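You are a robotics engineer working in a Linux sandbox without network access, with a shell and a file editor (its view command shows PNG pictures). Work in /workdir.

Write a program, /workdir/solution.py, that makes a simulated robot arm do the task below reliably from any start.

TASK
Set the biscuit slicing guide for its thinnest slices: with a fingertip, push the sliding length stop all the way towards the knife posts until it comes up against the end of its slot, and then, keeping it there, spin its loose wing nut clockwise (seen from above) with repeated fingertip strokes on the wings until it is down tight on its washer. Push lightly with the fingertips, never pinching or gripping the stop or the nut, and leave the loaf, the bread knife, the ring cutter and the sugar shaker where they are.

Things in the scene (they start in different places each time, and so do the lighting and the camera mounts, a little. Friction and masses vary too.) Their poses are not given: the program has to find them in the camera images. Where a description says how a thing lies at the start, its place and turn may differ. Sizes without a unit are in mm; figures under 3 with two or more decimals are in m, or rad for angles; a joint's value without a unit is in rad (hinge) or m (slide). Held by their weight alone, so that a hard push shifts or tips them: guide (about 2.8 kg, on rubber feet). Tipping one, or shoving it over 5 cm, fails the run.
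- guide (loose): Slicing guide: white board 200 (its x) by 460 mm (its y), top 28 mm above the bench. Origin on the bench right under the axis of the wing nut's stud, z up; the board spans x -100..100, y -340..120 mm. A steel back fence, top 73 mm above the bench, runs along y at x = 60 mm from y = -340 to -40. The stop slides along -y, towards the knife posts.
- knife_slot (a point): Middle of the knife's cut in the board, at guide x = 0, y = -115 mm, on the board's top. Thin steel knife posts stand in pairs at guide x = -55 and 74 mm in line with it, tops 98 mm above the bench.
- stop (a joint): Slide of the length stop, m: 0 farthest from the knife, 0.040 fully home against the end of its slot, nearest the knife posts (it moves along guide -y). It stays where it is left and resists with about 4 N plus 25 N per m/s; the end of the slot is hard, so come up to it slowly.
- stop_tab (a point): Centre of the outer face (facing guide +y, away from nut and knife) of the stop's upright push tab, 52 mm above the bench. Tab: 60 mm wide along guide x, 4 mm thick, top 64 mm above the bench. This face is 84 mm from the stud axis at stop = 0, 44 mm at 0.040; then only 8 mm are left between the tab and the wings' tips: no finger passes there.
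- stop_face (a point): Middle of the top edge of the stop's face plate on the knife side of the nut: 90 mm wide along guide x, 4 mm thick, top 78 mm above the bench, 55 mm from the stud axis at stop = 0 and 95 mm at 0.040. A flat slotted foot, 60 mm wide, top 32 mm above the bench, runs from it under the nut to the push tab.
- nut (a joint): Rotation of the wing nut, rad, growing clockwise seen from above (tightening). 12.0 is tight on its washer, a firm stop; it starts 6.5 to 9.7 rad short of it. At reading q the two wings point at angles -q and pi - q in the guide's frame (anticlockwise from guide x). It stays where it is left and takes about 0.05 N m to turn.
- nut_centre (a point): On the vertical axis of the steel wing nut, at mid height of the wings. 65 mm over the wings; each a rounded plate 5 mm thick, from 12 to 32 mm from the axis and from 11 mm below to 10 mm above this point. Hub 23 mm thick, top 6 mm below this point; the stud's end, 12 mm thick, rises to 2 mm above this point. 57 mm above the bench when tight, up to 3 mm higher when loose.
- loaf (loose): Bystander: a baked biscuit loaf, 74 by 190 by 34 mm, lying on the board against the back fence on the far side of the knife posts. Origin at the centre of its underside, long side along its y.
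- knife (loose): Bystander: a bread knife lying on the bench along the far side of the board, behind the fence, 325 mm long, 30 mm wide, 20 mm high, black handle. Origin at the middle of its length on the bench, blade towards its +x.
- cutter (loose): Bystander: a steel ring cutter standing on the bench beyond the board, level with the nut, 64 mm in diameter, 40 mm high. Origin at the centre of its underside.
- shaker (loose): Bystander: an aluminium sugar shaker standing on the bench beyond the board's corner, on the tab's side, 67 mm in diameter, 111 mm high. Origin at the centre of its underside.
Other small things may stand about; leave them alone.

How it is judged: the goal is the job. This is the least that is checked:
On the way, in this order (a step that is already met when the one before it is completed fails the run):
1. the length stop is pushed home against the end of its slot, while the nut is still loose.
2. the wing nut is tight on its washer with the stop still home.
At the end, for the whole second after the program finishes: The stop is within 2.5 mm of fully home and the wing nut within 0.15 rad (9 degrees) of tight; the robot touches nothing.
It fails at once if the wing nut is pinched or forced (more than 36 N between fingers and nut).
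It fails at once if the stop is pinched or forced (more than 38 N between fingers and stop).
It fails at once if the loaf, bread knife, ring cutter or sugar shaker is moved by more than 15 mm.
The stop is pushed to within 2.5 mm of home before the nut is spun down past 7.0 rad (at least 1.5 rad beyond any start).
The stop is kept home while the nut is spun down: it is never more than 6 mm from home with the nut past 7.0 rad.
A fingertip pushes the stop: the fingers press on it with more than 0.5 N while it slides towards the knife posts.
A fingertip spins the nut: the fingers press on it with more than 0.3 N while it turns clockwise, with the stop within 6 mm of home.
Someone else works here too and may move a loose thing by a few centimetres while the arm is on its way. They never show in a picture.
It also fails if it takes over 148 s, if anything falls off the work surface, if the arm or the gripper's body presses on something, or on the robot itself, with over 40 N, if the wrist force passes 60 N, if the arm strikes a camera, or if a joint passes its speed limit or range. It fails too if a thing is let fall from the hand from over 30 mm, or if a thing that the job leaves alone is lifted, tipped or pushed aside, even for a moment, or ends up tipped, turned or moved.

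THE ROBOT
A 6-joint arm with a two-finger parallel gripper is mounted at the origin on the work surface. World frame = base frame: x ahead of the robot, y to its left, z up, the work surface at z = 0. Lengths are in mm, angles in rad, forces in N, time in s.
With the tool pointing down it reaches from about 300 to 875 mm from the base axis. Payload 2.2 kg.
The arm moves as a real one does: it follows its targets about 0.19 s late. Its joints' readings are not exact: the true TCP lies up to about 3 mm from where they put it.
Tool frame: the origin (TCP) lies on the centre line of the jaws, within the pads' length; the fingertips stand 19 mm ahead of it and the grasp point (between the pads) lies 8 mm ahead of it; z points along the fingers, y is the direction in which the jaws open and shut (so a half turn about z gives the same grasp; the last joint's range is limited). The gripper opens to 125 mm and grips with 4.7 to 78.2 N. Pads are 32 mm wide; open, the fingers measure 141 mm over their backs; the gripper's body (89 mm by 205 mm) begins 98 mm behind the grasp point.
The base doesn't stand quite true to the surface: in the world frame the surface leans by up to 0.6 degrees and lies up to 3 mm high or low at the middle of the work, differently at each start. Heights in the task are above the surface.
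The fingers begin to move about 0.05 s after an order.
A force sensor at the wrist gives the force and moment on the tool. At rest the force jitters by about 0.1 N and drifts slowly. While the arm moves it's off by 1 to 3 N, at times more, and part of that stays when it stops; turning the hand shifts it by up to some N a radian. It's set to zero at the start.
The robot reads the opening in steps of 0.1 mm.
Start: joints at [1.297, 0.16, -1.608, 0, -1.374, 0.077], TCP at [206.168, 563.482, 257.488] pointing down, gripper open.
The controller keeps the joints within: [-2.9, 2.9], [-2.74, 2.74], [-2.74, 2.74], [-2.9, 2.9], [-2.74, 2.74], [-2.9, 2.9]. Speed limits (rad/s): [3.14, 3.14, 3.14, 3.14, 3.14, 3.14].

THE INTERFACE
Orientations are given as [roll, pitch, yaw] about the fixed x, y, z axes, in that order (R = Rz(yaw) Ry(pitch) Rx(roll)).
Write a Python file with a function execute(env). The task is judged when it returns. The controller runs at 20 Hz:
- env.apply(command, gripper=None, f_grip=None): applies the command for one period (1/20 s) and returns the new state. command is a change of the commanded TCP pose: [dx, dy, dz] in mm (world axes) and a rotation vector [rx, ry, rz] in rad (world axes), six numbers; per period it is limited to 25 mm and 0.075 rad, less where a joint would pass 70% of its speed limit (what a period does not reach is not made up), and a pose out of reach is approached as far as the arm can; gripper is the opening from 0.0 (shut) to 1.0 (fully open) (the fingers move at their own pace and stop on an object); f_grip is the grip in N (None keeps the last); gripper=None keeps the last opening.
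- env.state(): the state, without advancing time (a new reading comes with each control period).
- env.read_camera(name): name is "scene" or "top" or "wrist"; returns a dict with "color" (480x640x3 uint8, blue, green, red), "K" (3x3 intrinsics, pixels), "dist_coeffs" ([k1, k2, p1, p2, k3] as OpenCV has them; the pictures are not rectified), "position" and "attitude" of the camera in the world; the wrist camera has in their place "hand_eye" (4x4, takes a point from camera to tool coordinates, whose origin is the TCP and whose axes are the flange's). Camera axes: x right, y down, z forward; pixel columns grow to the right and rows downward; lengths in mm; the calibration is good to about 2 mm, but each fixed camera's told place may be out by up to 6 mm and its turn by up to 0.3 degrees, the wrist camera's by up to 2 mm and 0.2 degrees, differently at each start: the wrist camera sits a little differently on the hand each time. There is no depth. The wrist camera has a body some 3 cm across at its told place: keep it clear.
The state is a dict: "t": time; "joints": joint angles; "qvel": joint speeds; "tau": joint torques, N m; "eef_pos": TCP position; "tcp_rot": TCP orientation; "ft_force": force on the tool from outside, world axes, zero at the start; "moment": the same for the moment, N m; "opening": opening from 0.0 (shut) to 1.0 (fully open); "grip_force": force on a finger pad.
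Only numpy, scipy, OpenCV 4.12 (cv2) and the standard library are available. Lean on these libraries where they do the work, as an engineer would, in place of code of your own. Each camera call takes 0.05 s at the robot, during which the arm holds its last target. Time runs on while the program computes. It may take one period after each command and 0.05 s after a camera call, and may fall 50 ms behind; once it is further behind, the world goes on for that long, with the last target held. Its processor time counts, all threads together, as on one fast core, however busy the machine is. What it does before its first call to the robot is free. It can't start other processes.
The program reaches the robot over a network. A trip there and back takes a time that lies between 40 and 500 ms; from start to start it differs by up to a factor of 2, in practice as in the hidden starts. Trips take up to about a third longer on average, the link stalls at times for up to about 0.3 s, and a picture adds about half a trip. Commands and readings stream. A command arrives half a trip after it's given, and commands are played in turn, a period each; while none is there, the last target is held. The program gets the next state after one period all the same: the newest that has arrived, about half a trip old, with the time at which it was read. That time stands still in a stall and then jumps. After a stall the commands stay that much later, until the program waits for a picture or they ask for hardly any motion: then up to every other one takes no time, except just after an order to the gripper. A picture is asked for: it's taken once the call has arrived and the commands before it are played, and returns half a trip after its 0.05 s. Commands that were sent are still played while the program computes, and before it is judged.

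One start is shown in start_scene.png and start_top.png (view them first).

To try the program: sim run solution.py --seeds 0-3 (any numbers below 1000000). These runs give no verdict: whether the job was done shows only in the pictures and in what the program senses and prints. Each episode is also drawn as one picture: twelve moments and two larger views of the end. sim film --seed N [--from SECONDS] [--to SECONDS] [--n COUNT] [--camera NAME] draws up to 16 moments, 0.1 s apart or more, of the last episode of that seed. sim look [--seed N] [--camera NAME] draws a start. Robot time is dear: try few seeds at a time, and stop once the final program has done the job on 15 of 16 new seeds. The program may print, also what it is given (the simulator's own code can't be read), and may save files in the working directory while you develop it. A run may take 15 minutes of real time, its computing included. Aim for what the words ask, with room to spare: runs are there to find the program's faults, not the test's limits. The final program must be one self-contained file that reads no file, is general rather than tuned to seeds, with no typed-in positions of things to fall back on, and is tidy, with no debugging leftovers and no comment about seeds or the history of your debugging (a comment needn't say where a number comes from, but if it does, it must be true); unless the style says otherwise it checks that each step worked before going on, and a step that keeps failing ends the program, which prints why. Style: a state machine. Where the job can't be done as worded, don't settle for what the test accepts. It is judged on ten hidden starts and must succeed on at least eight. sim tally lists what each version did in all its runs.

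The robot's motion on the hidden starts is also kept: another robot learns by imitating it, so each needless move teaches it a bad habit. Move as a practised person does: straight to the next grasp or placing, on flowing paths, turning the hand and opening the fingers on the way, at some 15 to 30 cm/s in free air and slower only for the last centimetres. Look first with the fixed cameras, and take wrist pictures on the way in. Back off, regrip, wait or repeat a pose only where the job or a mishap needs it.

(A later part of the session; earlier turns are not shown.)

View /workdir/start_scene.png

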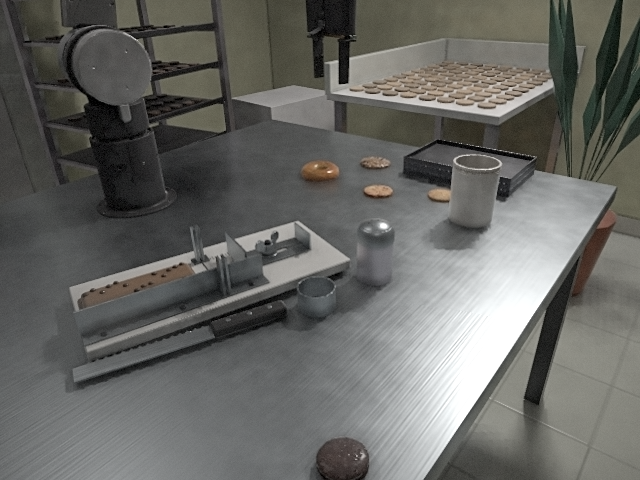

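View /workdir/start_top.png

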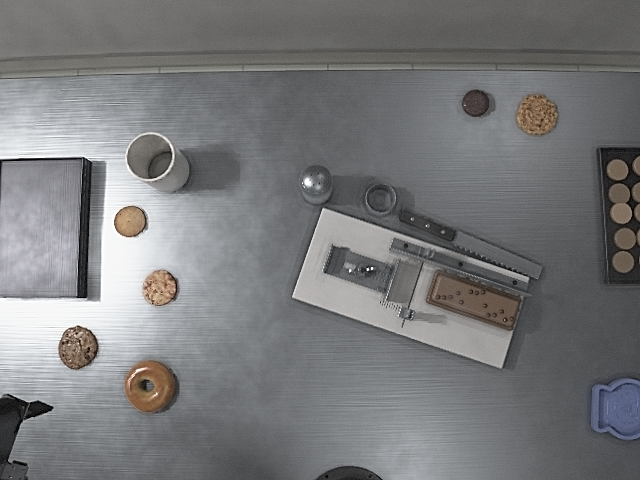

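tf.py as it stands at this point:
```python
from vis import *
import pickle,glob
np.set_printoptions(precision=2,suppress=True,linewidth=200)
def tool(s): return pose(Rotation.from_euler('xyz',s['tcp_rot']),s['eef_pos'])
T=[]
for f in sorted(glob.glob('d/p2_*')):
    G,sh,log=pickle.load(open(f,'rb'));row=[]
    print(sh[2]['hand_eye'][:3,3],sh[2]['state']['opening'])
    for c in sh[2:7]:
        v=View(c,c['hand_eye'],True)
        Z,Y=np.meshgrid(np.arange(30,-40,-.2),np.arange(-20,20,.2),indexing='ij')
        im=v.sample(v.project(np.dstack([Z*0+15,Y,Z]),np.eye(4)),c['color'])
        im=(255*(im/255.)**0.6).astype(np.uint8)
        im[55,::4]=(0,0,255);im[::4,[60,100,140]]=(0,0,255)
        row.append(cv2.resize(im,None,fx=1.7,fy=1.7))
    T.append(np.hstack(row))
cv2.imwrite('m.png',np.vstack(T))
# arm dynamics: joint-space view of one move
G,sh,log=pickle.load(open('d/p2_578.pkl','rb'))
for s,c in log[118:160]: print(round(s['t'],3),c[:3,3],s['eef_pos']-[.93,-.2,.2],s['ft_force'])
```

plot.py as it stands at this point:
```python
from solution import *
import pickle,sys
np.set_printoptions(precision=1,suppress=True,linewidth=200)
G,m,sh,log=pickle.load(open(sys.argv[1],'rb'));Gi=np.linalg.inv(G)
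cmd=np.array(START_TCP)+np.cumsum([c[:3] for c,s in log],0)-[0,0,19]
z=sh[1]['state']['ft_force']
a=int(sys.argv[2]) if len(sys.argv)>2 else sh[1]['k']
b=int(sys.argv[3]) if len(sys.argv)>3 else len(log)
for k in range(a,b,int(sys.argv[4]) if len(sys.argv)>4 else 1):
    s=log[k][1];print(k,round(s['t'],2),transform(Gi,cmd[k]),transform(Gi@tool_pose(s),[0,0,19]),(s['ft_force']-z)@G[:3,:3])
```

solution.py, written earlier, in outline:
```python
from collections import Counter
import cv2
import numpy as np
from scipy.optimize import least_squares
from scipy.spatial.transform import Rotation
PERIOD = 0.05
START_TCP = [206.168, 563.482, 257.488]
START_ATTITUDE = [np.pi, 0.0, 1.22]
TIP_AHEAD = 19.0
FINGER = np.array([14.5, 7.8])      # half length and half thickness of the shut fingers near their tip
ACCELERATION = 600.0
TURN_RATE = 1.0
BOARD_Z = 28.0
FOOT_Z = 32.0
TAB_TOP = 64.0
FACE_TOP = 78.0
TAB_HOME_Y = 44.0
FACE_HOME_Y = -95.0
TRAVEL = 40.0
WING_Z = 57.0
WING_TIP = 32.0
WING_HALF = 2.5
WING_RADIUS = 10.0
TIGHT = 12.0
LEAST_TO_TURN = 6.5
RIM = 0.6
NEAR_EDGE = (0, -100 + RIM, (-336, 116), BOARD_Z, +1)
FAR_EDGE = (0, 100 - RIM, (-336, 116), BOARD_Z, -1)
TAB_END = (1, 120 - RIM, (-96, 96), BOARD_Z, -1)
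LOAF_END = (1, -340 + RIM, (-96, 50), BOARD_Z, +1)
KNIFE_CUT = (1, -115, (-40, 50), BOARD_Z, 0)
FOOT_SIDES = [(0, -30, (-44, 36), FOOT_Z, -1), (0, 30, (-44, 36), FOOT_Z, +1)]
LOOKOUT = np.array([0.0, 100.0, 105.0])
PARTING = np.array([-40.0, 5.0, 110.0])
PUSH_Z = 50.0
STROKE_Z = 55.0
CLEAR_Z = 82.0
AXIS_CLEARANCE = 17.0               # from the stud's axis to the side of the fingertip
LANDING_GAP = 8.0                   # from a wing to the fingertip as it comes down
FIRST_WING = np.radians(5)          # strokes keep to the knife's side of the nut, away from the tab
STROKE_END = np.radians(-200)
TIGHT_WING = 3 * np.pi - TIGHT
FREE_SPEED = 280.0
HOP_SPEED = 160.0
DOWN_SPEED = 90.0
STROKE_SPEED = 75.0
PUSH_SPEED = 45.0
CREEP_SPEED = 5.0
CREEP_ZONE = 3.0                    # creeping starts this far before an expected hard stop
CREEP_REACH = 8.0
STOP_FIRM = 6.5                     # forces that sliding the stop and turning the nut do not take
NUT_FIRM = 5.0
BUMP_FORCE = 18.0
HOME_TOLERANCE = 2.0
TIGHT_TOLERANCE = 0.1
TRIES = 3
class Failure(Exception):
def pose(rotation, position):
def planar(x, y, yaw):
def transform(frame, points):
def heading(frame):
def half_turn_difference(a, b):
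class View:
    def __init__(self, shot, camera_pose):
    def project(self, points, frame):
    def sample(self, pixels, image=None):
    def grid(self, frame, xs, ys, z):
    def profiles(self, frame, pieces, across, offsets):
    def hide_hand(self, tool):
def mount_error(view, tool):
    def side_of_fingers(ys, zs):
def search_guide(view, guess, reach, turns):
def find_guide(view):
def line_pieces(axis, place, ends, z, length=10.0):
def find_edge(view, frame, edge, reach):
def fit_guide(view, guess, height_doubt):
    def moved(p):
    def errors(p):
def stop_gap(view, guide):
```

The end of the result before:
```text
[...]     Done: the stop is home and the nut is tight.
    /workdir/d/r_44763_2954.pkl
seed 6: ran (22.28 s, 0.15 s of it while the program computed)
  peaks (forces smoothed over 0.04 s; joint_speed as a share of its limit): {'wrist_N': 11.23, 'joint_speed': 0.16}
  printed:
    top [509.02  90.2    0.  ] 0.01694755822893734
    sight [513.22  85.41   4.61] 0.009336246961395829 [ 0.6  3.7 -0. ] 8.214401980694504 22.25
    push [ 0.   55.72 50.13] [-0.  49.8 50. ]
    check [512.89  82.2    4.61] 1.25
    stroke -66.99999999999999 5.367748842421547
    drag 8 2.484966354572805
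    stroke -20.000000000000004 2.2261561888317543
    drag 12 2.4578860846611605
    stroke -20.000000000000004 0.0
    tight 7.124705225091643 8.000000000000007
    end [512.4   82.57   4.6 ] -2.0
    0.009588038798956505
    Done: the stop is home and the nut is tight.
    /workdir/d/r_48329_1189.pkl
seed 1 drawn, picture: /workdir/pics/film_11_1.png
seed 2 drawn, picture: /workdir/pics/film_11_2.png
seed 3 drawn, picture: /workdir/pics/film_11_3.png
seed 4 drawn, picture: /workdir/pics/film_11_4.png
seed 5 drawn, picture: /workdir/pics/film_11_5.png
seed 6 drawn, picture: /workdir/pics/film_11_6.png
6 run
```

```bash
cd /workdir; cat > tf.py <<'E'
from solution import *
import pickle,glob
T=[]
for f in sorted(glob.glob('d/r_*')):
    G,m,sh,log=pickle.load(open(f,'rb'));row=[]
    for c in (sh[1],sh[2]):
        v=View(c,c['hand_eye'])
        Z,Y=np.meshgrid(np.arange(30,-40,-.2),np.arange(-20,20,.2),indexing='ij')
        im=v.sample(v.project(np.dstack([Z*0+14,Y,Z]),np.eye(4)),c['color'])
        im=(255*(im/255.)**0.6).astype(np.uint8)
        im[55,::4]=(0,0,255);im[::4,[100]]=(0,0,255)
        row.append(cv2.resize(im,None,fx=1.35,fy=1.35))
    print(f,m,sh[1]['state']['opening'])
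    T.append(np.vstack(row))
cv2.imwrite('m.png',np.hstack(T))
E
python3 tf.py; python3 plot.py d/r_44671_3657.pkl 100 400 3;  python3 plot.py d/r_44576_1724.pkl 200 300 2
```

View /workdir/m.png

View /workdir/pics/film_11_2.png

```text
d/r_44576_1724.pkl [-0.8698333  4.5       -0.       ] 0.00403870761356366
d/r_44671_3657.pkl [ 0.13381701 -0.1        -0.        ] 0.00403870761356366
d/r_44763_2884.pkl [-0.40145914  1.6        -0.        ] 0.00403870761356366
d/r_44763_2954.pkl [-1.94035189  3.6        -0.        ] 0.00403870761356366
d/r_44968_2478.pkl [ 0.13381903  4.3        -0.        ] 0.00403870761356366
d/r_45517_1086.pkl [ 0.06691027 -0.1        -0.        ] 0.00403870761356366
d/r_48329_1189.pkl [ 0.60218802  3.7        -0.        ] 0.00403870761356366
100 6.74 [ 0.4 88.9 50.1] [  7.7 104.3 100.8] [ 1.8  0.3 -0.5]
103 6.89 [ 0.5 82.2 50.1] [  4.7 103.1  89.9] [ 1.  -0.1  2.1]
106 7.04 [ 0.5 75.5 50.1] [  0.5 101.8  73. ] [-0.3  0.8 -0.6]
109 7.19 [ 0.5 68.8 50.1] [  0.4 101.4  59.5] [ 0.7  0.5 -0.5]
112 7.34 [ 0.6 62.1 50.1] [-0.2 96.4 51.8] [-1.1  0.2 -1. ]
115 7.51 [ 0.6 56.8 50.1] [ 0.7 89.2 50.3] [ 0.9 -0.  -0.8]
118 7.66 [ 0.6 56.1 50.1] [ 0.4 82.5 49.8] [ 0.8 -0.2 -0.1]
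121 7.72 [ 0.6 55.3 50.1] [ 0.5 81.2 49.9] [-0.5  4.7 -1.1]
124 7.88 [ 0.6 54.6 50.1] [ 0.4 75.7 49.9] [-0.5  4.6 -1.3]
127 8.1 [ 0.6 53.8 50.1] [ 0.4 65.9 49.8] [ 0.4  4.9 -0.3]
130 8.18 [ 0.6 53.1 50.1] [ 0.3 62.3 49.8] [-0.2  4.1 -1.3]
133 8.3 [ 0.6 52.3 50. ] [ 0.3 58.6 49.8] [-0.4  4.6 -2.1]
136 8.48 [ 0.6 51.6 50. ] [ 0.3 56.3 49.8] [ 0.3  3.9 -2.9]
139 8.63 [ 0.6 50.8 50. ] [ 0.3 55.4 49.8] [-0.2  3.8 -3.6]
142 8.8 [ 0.6 50.1 50. ] [ 0.3 54.5 49.8] [-0.2  3.9 -4.1]
145 9.0 [ 0.6 49.3 50. ] [ 0.3 53.8 49.8] [-0.3  5.7 -4.8]
148 9.13 [ 0.6 48.8 50. ] [ 0.3 53.7 49.8] [-0.5  7.8 -5.1]
151 9.28 [ 0.4 51.5 49.9] [ 0.3 53.7 49.8] [-0.5  9.4 -5. ]
154 10.38 [ 0.3 54.3 50.5] [ 0.9 52.  50.6] [-0.3 -0.1 -0.4]
157 10.53 [ 0.3 55.3 61.4] [ 0.9 52.6 50.5] [-0.  -0.  -0.7]
160 10.67 [ 0.8 55.5 78.2] [ 0.8 53.4 50.5] [ 0.3  0.1 -0.7]
163 10.85 [ 5.8 41.8 82. ] [ 0.5 54.  50.1] [ 0.2 -0.3 -0.2]
166 10.99 [13.6 19.6 82. ] [ 0.5 54.1 50. ] [ 0.4 -0.4 -0.4]
169 11.07 [21.6 -2.6 82. ] [ 0.5 54.3 50.1] [ 1.1 -0.2 -0.5]
172 11.22 [ 26.7 -17.1  78.8] [-2.5 54.7 57.4] [-0.3 -0.6 -0.9]
175 11.27 [ 27.4 -18.9  65.5] [-1.7 55.2 62.1] [-0.5  0.4 -1.1]
178 11.42 [ 26.2 -20.   55.1] [ 2.8 54.7 77.7] [0.6 1.8 1.4]
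181 11.71 [ 17.  -24.6  55. ] [13.8 19.7 81.8] [-0.1  1.  -0. ]
184 11.86 [  5.9 -24.8  55. ] [21.2 -1.9 81.5] [ 0.7 -1.6  0.1]
187 12.0 [ -5.2 -24.8  55. ] [ 25.3 -14.4  78.4] [ 0.3 -1.4  1.4]
190 12.15 [-16.3 -24.7  55. ] [ 27.7 -17.9  67.9] [ 1.   0.4 -0.4]
193 12.33 [-26.2 -20.1  55. ] [ 23.9 -20.5  56.5] [ 0.8 -0.  -0.3]
196 12.49 [-31.3 -10.5  55. ] [ 17.7 -22.9  55.5] [ 4.9  1.  -3.2]
199 12.65 [-31.5  -4.1  55. ] [  6.5 -24.3  56.3] [ 4.6 -0.3  0.6]
202 12.8 [-31.5  -4.8  61.6] [ -7.  -25.   55.6] [ 2.6 -0.1  0.4]
205 12.89 [-30.4  -6.2  77.7] [-15.1 -25.2  55.1] [-0.2  0.4 -0.3]
208 13.04 [-16.8  -2.3  82. ] [-24.2 -22.1  55.1] [ 1.1 -1.7  0. ]
211 13.18 [ 5.6  4.9 82. ] [-29.2 -13.8  55.3] [ 1.9 -2.3 -1.2]
214 13.32 [24.8 11.1 81.5] [-30.3  -7.1  55.4] [ 2.7 -2.9 -1.5]
217 13.44 [30.7 13.  70.6] [-32.2  -5.4  57.1] [ 1.  -2.  -2.6]
220 13.68 [30.7 12.9 57.6] [-27.9  -4.2  76.8] [ 0.2 -0.5  0.6]
223 13.83 [31.5  5.3 55. ] [-12.9  -1.1  82.1] [-0.4 -1.1  0.4]
226 13.98 [31.5 -5.9 55. ] [ 6.8  5.1 81.8] [1.1 0.6 0.1]
229 14.14 [ 29.1 -16.6  55. ] [21.3 10.  80.7] [1.5 0.3 0.7]
232 14.29 [ 20.7 -23.6  55. ] [28.2 12.4 72.4] [ 1.   0.7 -0.7]
235 14.44 [  9.7 -24.8  55. ] [30.5 12.8 61.3] [ 0.6 -0.5  0.1]
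238 14.57 [ -1.4 -24.8  55. ] [31.1  9.  56.7] [-0.8  0.8 -0.4]
241 14.72 [-12.5 -24.8  55. ] [31.   0.1 55.8] [-1.8  5.8  1. ]
244 14.85 [-23.2 -22.4  55. ] [31.9 -9.1 55.4] [ 1.4  3.8 -0.3]
247 15.03 [-30.3 -14.1  55. ] [ 24.7 -20.4  54.7] [ 1.1  1.2 -0.3]
250 15.18 [-31.5  -4.8  55. ] [ 16.2 -24.   55.3] [ 3.7  3.  -2.5]
253 15.32 [-31.5  -4.4  58. ] [  5.3 -25.2  56. ] [3.6 0.7 0.9]
256 15.43 [-31.5  -6.   73. ] [ -4.3 -25.8  55.6] [ 2.6 -0.8  0.5]
259 15.52 [-22.7  -4.2  82. ] [-11.4 -26.   55.2] [ 1.7 -1.3  0. ]
262 15.68 [-1.5  2.6 82. ] [-22.9 -23.6  55. ] [ 1.7 -1.3  0.4]
265 15.83 [20.2  9.6 82. ] [-28.9 -14.9  55.3] [ 1.2 -1.4  0.3]
268 16.09 [30.5 12.9 74.5] [-31.7  -5.4  56.6] [ 1.2 -2.1 -2.2]
271 16.22 [30.7 13.  61. ] [-35.1  -4.5  63.6] [-1.3 -0.5 -1.5]
274 16.4 [31.5  8.3 55. ] [-23.6  -3.6  80. ] [ 0.1 -1.3  0.6]
277 16.55 [31.5 -2.9 55. ] [-6.5  1.2 82. ] [-0.1 -1.4 -0.7]
280 16.7 [ 30.3 -14.   55. ] [10.1  6.4 81.6] [-1.5 -0.5  0. ]
283 16.79 [ 23.2 -22.4  55. ] [18.9  9.3 81.1] [-0.2 -0.6 -0. ]
286 16.95 [ 12.4 -24.8  55. ] [28.  12.2 73.2] [ 1.3 -0.2  0.4]
289 17.12 [  1.3 -24.8  55. ] [30.5 12.7 60.8] [ 0.5  1.  -0.9]
292 17.27 [ -2.3 -24.6  55. ] [31.3  7.3 56.4] [ 0.5  0.6 -0.4]
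295 17.39 [ -8.7 -23.1  55. ] [31.  -0.1 55.8] [-1.5  6.3  0.5]
298 17.55 [-19.6 -20.4  55. ] [ 30.5 -12.5  55. ] [2.  3.5 0.4]
301 17.7 [-28.6 -17.3  55. ] [ 23.1 -21.5  54.9] [ 2.1  1.2 -1.1]
304 17.88 [-31.5  -7.   55. ] [ 12.  -24.4  55.7] [ 4.5  1.8 -1.6]
307 18.02 [-31.5  -4.1  55.8] [  2.6 -25.4  56. ] [ 2.2 -1.6  0.9]
310 18.17 [-31.5  -5.4  66.9] [ -2.5 -25.7  55.4] [ 3.7 -0.9  0.2]
313 18.34 [-27.4  -5.6  80.8] [ -7.8 -24.8  55.7] [11.4 -5.5 -6.5]
316 18.48 [-9.1  0.2 82. ] [-16.6 -22.2  55.9] [ 8.7 -2.3 -4.6]
319 18.61 [13.6  7.5 82. ] [-23.8 -19.   56.1] [ 8.1 -8.3 -5.4]
322 18.71 [28.8 12.4 78.9] [-27.7 -14.7  55.9] [ 5.2 -9.8 -2.2]
325 18.8 [30.7 13.  65.4] [-29.  -11.8  55.9] [  5.  -10.7  -2. ]
328 18.97 [31.  11.4 55. ] [-32.   -8.7  59.1] [ 5.3 -4.6 -9.1]
331 19.18 [31.5  0.8 55. ] [-28.2  -5.7  77.1] [-0.6 -1.   0.5]
334 19.33 [ 31.3 -10.4  55. ] [-10.2  -0.5  81.8] [-0.5 -0.5 -0.1]
337 19.48 [ 26.2 -20.2  55. ] [ 8.9  5.8 81.4] [-0.3 -0.1  0.1]
340 19.62 [ 16.2 -24.7  55. ] [24.3 10.9 78.1] [ 1.2 -0.6 -0. ]
343 19.82 [  5.  -24.8  55. ] [28.8 12.5 62.8] [ 0.   0.  -0.6]
346 19.98 [ -2.2 -24.8  55. ] [30.9  9.3 56.8] [-0.1 -0.2 -0.8]
349 20.11 [ -5.2 -23.9  55. ] [31.8  0.7 56. ] [ 0.3  0.4 -0.3]
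352 20.26 [-15.9 -21.3  55. ] [ 31.1 -10.7  55.3] [ 1.3  0.3 -0.1]
355 20.45 [-26.6 -18.7  55. ] [ 28.1 -16.2  55.1] [ 9.2  9.6 -5. ]
358 20.58 [-31.3 -10.6  55. ] [ 19.  -20.4  55.9] [ 7.5  8.4 -3.2]
361 20.73 [-31.5  -4.1  55. ] [  3.6 -25.   54.9] [-1.  -0.1 -1. ]
364 20.89 [-31.5  -4.8  61.7] [ -2.  -25.1  55.2] [ 0.2 -0.8 -0.2]
367 21.04 [-30.3  -6.2  77.8] [ -9.  -24.2  55. ] [0.2 0.9 0.7]
370 21.19 [-16.5  -2.2  82. ] [-19.2 -21.2  55.1] [-0.9  0.1 -0.1]
373 21.33 [ 6.1  5.1 82. ] [-27.1 -17.   55.3] [-0.6 -0.   0.7]
376 21.48 [25.3 11.3 81.4] [-29.7 -11.2  55.6] [ 1.3 -8.7 -1.7]
379 21.65 [30.7 13.  69.9] [-30.2  -8.9  56.3] [ 2.7 -8.5 -9.3]
382 21.78 [30.7 12.8 57. ] [-30.9  -7.7  64.3] [ 3.6 -6.5 -7.7]
385 21.93 [31.5  4.5 55. ] [-26.6  -4.7  77.2] [ 0.  -1.8  0.2]
388 21.98 [31.5 -6.7 55. ] [-21.7  -3.5  80. ] [-0.3 -1.6  0.5]
391 22.12 [ 28.6 -17.3  55. ] [-4.1  1.8 81.7] [-0.2 -0.7  0.7]
394 22.38 [ 19.8 -23.9  55. ] [24.9 11.2 78.1] [ 1.6 -0.4  1.5]
397 22.47 [  8.7 -24.8  55. ] [27.8 12.3 71.4] [ 0.4 -0.4 -0.4]
200 11.99 [31.5 12.7 61.6] [-19.   -1.3  81.7] [ 0.1 -0.2  1.5]
202 12.08 [31.7 11.5 55.1] [-8.3  1.4 82.3] [ 0.3 -0.   0.2]
204 12.18 [32.3  5.  55. ] [ 4.   5.  82.1] [-0.7  0.2  0.6]
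206 12.28 [32.3 -2.5 55. ] [18.   9.3 81.5] [0.4 0.6 0.3]
208 12.38 [32.2 -9.9 55. ] [25.8 11.4 78.3] [ 1.9 -0.   2. ]
210 12.47 [ 29.8 -16.9  55. ] [28.9 12.1 71.5] [ 0.3 -0.1  0.7]
212 12.6 [ 27.6 -19.2  55.3] [30.8 12.4 66.7] [-10.   -0.4  41.5]
214 12.69 [ 28.  -14.1  57.5] [35.  13.3 60.2] [1.  8.  0.8]
216 12.79 [28.6 -3.8 61.8] [34.3  7.2 57.6] [0.7 5.6 4.2]
218 12.88 [29.3  6.4 66. ] [32.8 -0.4 55.5] [0.7 4.3 0.9]
220 13.0 [29.7 11.5 68.2] [ 31.4 -10.   54.7] [1.9 3.1 0.1]
222 13.1 [29.7 12.  69.2] [ 29.1 -16.4  54.9] [ 0.7  1.3 -0.3]
224 13.2 [29.7 10.8 74.8] [ 28.5 -17.4  55.7] [ 1.2  0.5 -0.9]
226 13.3 [28.4 13.5 82.3] [ 27.5 -14.3  57.4] [ 0.5 -1.1 -0.5]
228 13.4 [24.6 25.2 86. ] [28.5 -4.2 62. ] [-1.   0.5 -0.2]
230 13.47 [20.  39.7 89.6] [29.6  2.6 64.9] [0.6 0.6 0.6]
232 13.55 [15.4 54.2 93.3] [29.8  8.2 67. ] [0.4 0.6 0.3]
234 13.59 [10.8 68.8 96.9] [29.6  9.7 67.6] [-0.2  1.  -0.2]
236 13.69 [  6.2  83.2 100.5] [28.7 10.4 69.3] [-0.1  1.2 -0.5]
238 13.82 [  2.8  93.8 103.2] [28.3 11.4 76.8] [ 1.1 -1.4  0. ]
240 13.99 [  1.1  99.2 104.5] [24.6 26.6 85.7] [0.1 0.  0.6]
242 14.09 [  0.8  99.9 104.7] [20.2 40.4 90. ] [ 0.9  2.4 -0.5]
244 14.15 [  0.8  99.9 104.7] [17.8 48.9 92.4] [0.7 1.7 0.3]
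246 14.25 [  0.8  99.9 104.7] [12.8 63.1 95.7] [ 0.7 -0.6 -0.6]
248 14.4 [  0.8  99.9 104.7] [  6.3  83.5 100.5] [ 1.6 -0.2  0.2]
250 14.47 [  0.8  99.9 104.7] [  4.1  90.3 102.2] [ 0.1 -1.   1.5]
252 14.57 [  0.8  99.9 104.7] [  2.   96.5 103.7] [-0.2  0.5  0.7]
254 15.32 [  1.1  99.1 104.6] [  0.8  99.8 104.7] [ 0.2 -0.2 -0.2]
256 15.39 [  2.7  93.5 103.4] [  0.8  99.8 104.7] [ 0.4 -0.2 -0. ]
258 15.5 [  5.9  82.2 101.1] [  0.8  99.9 104.7] [ 0.1 -0.1 -0.1]
260 15.6 [10.2 67.2 98. ] [  0.8  99.9 104.7] [ 0.1 -0.2  0.1]
262 15.68 [14.6 52.1 94.8] [  0.8  99.9 104.7] [ 0.2 -0.1  0.2]
264 15.78 [18.9 37.  91.7] [  0.8  99.9 104.7] [ 0.2 -0.2  0.1]
266 15.88 [23.2 22.  88.6] [  1.4  99.  104.7] [0.5 0.8 0.6]
268 15.92 [27.6  6.9 85.5] [  1.9  97.4 104.5] [0.3 0.7 0. ]
270 16.02 [30.9 -4.9 82.4] [  4.2  88.7 102.5] [-0.8 -0.6 -0.8]
272 16.2 [ 32.4 -10.   74.4] [11.3 63.2 97.2] [-1.2  0.2 -0.3]
274 16.32 [ 32.4 -10.2  65.3] [17.  44.4 93.4] [ 0.  -0.  -0.7]
276 16.43 [ 32.3 -10.4  56.8] [21.7 28.2 90.1] [-0.4  0.5  0.1]
278 16.52 [ 30.7 -14.9  55. ] [25.6 14.6 87.2] [ 0.9 -1.   0. ]
280 16.62 [ 25.9 -20.5  55. ] [29.5  1.9 83.9] [ 2.7 -1.5  0.3]
282 16.73 [ 19.1 -23.5  55. ] [32.5 -5.7 78.2] [ 0.4 -0.3  0.2]
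284 16.82 [ 11.6 -23.8  55. ] [32.8 -8.3 71. ] [-0.3 -0.3  1.2]
286 16.92 [  4.1 -23.8  55. ] [32.  -9.8 62.1] [ 0.9  0.4 -0.3]
288 17.0 [ -3.4 -23.8  55. ] [ 30.7 -12.3  57.3] [ 0.2  0.4 -0.5]
290 17.12 [-10.9 -23.8  55. ] [ 27.5 -17.4  54.9] [ 1.   1.6 -0.9]
292 17.23 [-18.3 -23.1  55.1] [ 23.2 -20.5  55.6] [ 2.3  1.5 -0.1]
294 17.33 [-24.8 -19.4  55.1] [ 16.5 -23.   55.8] [ 3.6  2.4 -1. ]
296 17.41 [-29.  -13.2  55. ] [ 11.3 -23.4  56. ] [ 4.   0.8 -0.1]
298 17.51 [-30.3  -6.1  55. ] [  3.4 -23.8  55.9] [3.2 1.  0.6]
```

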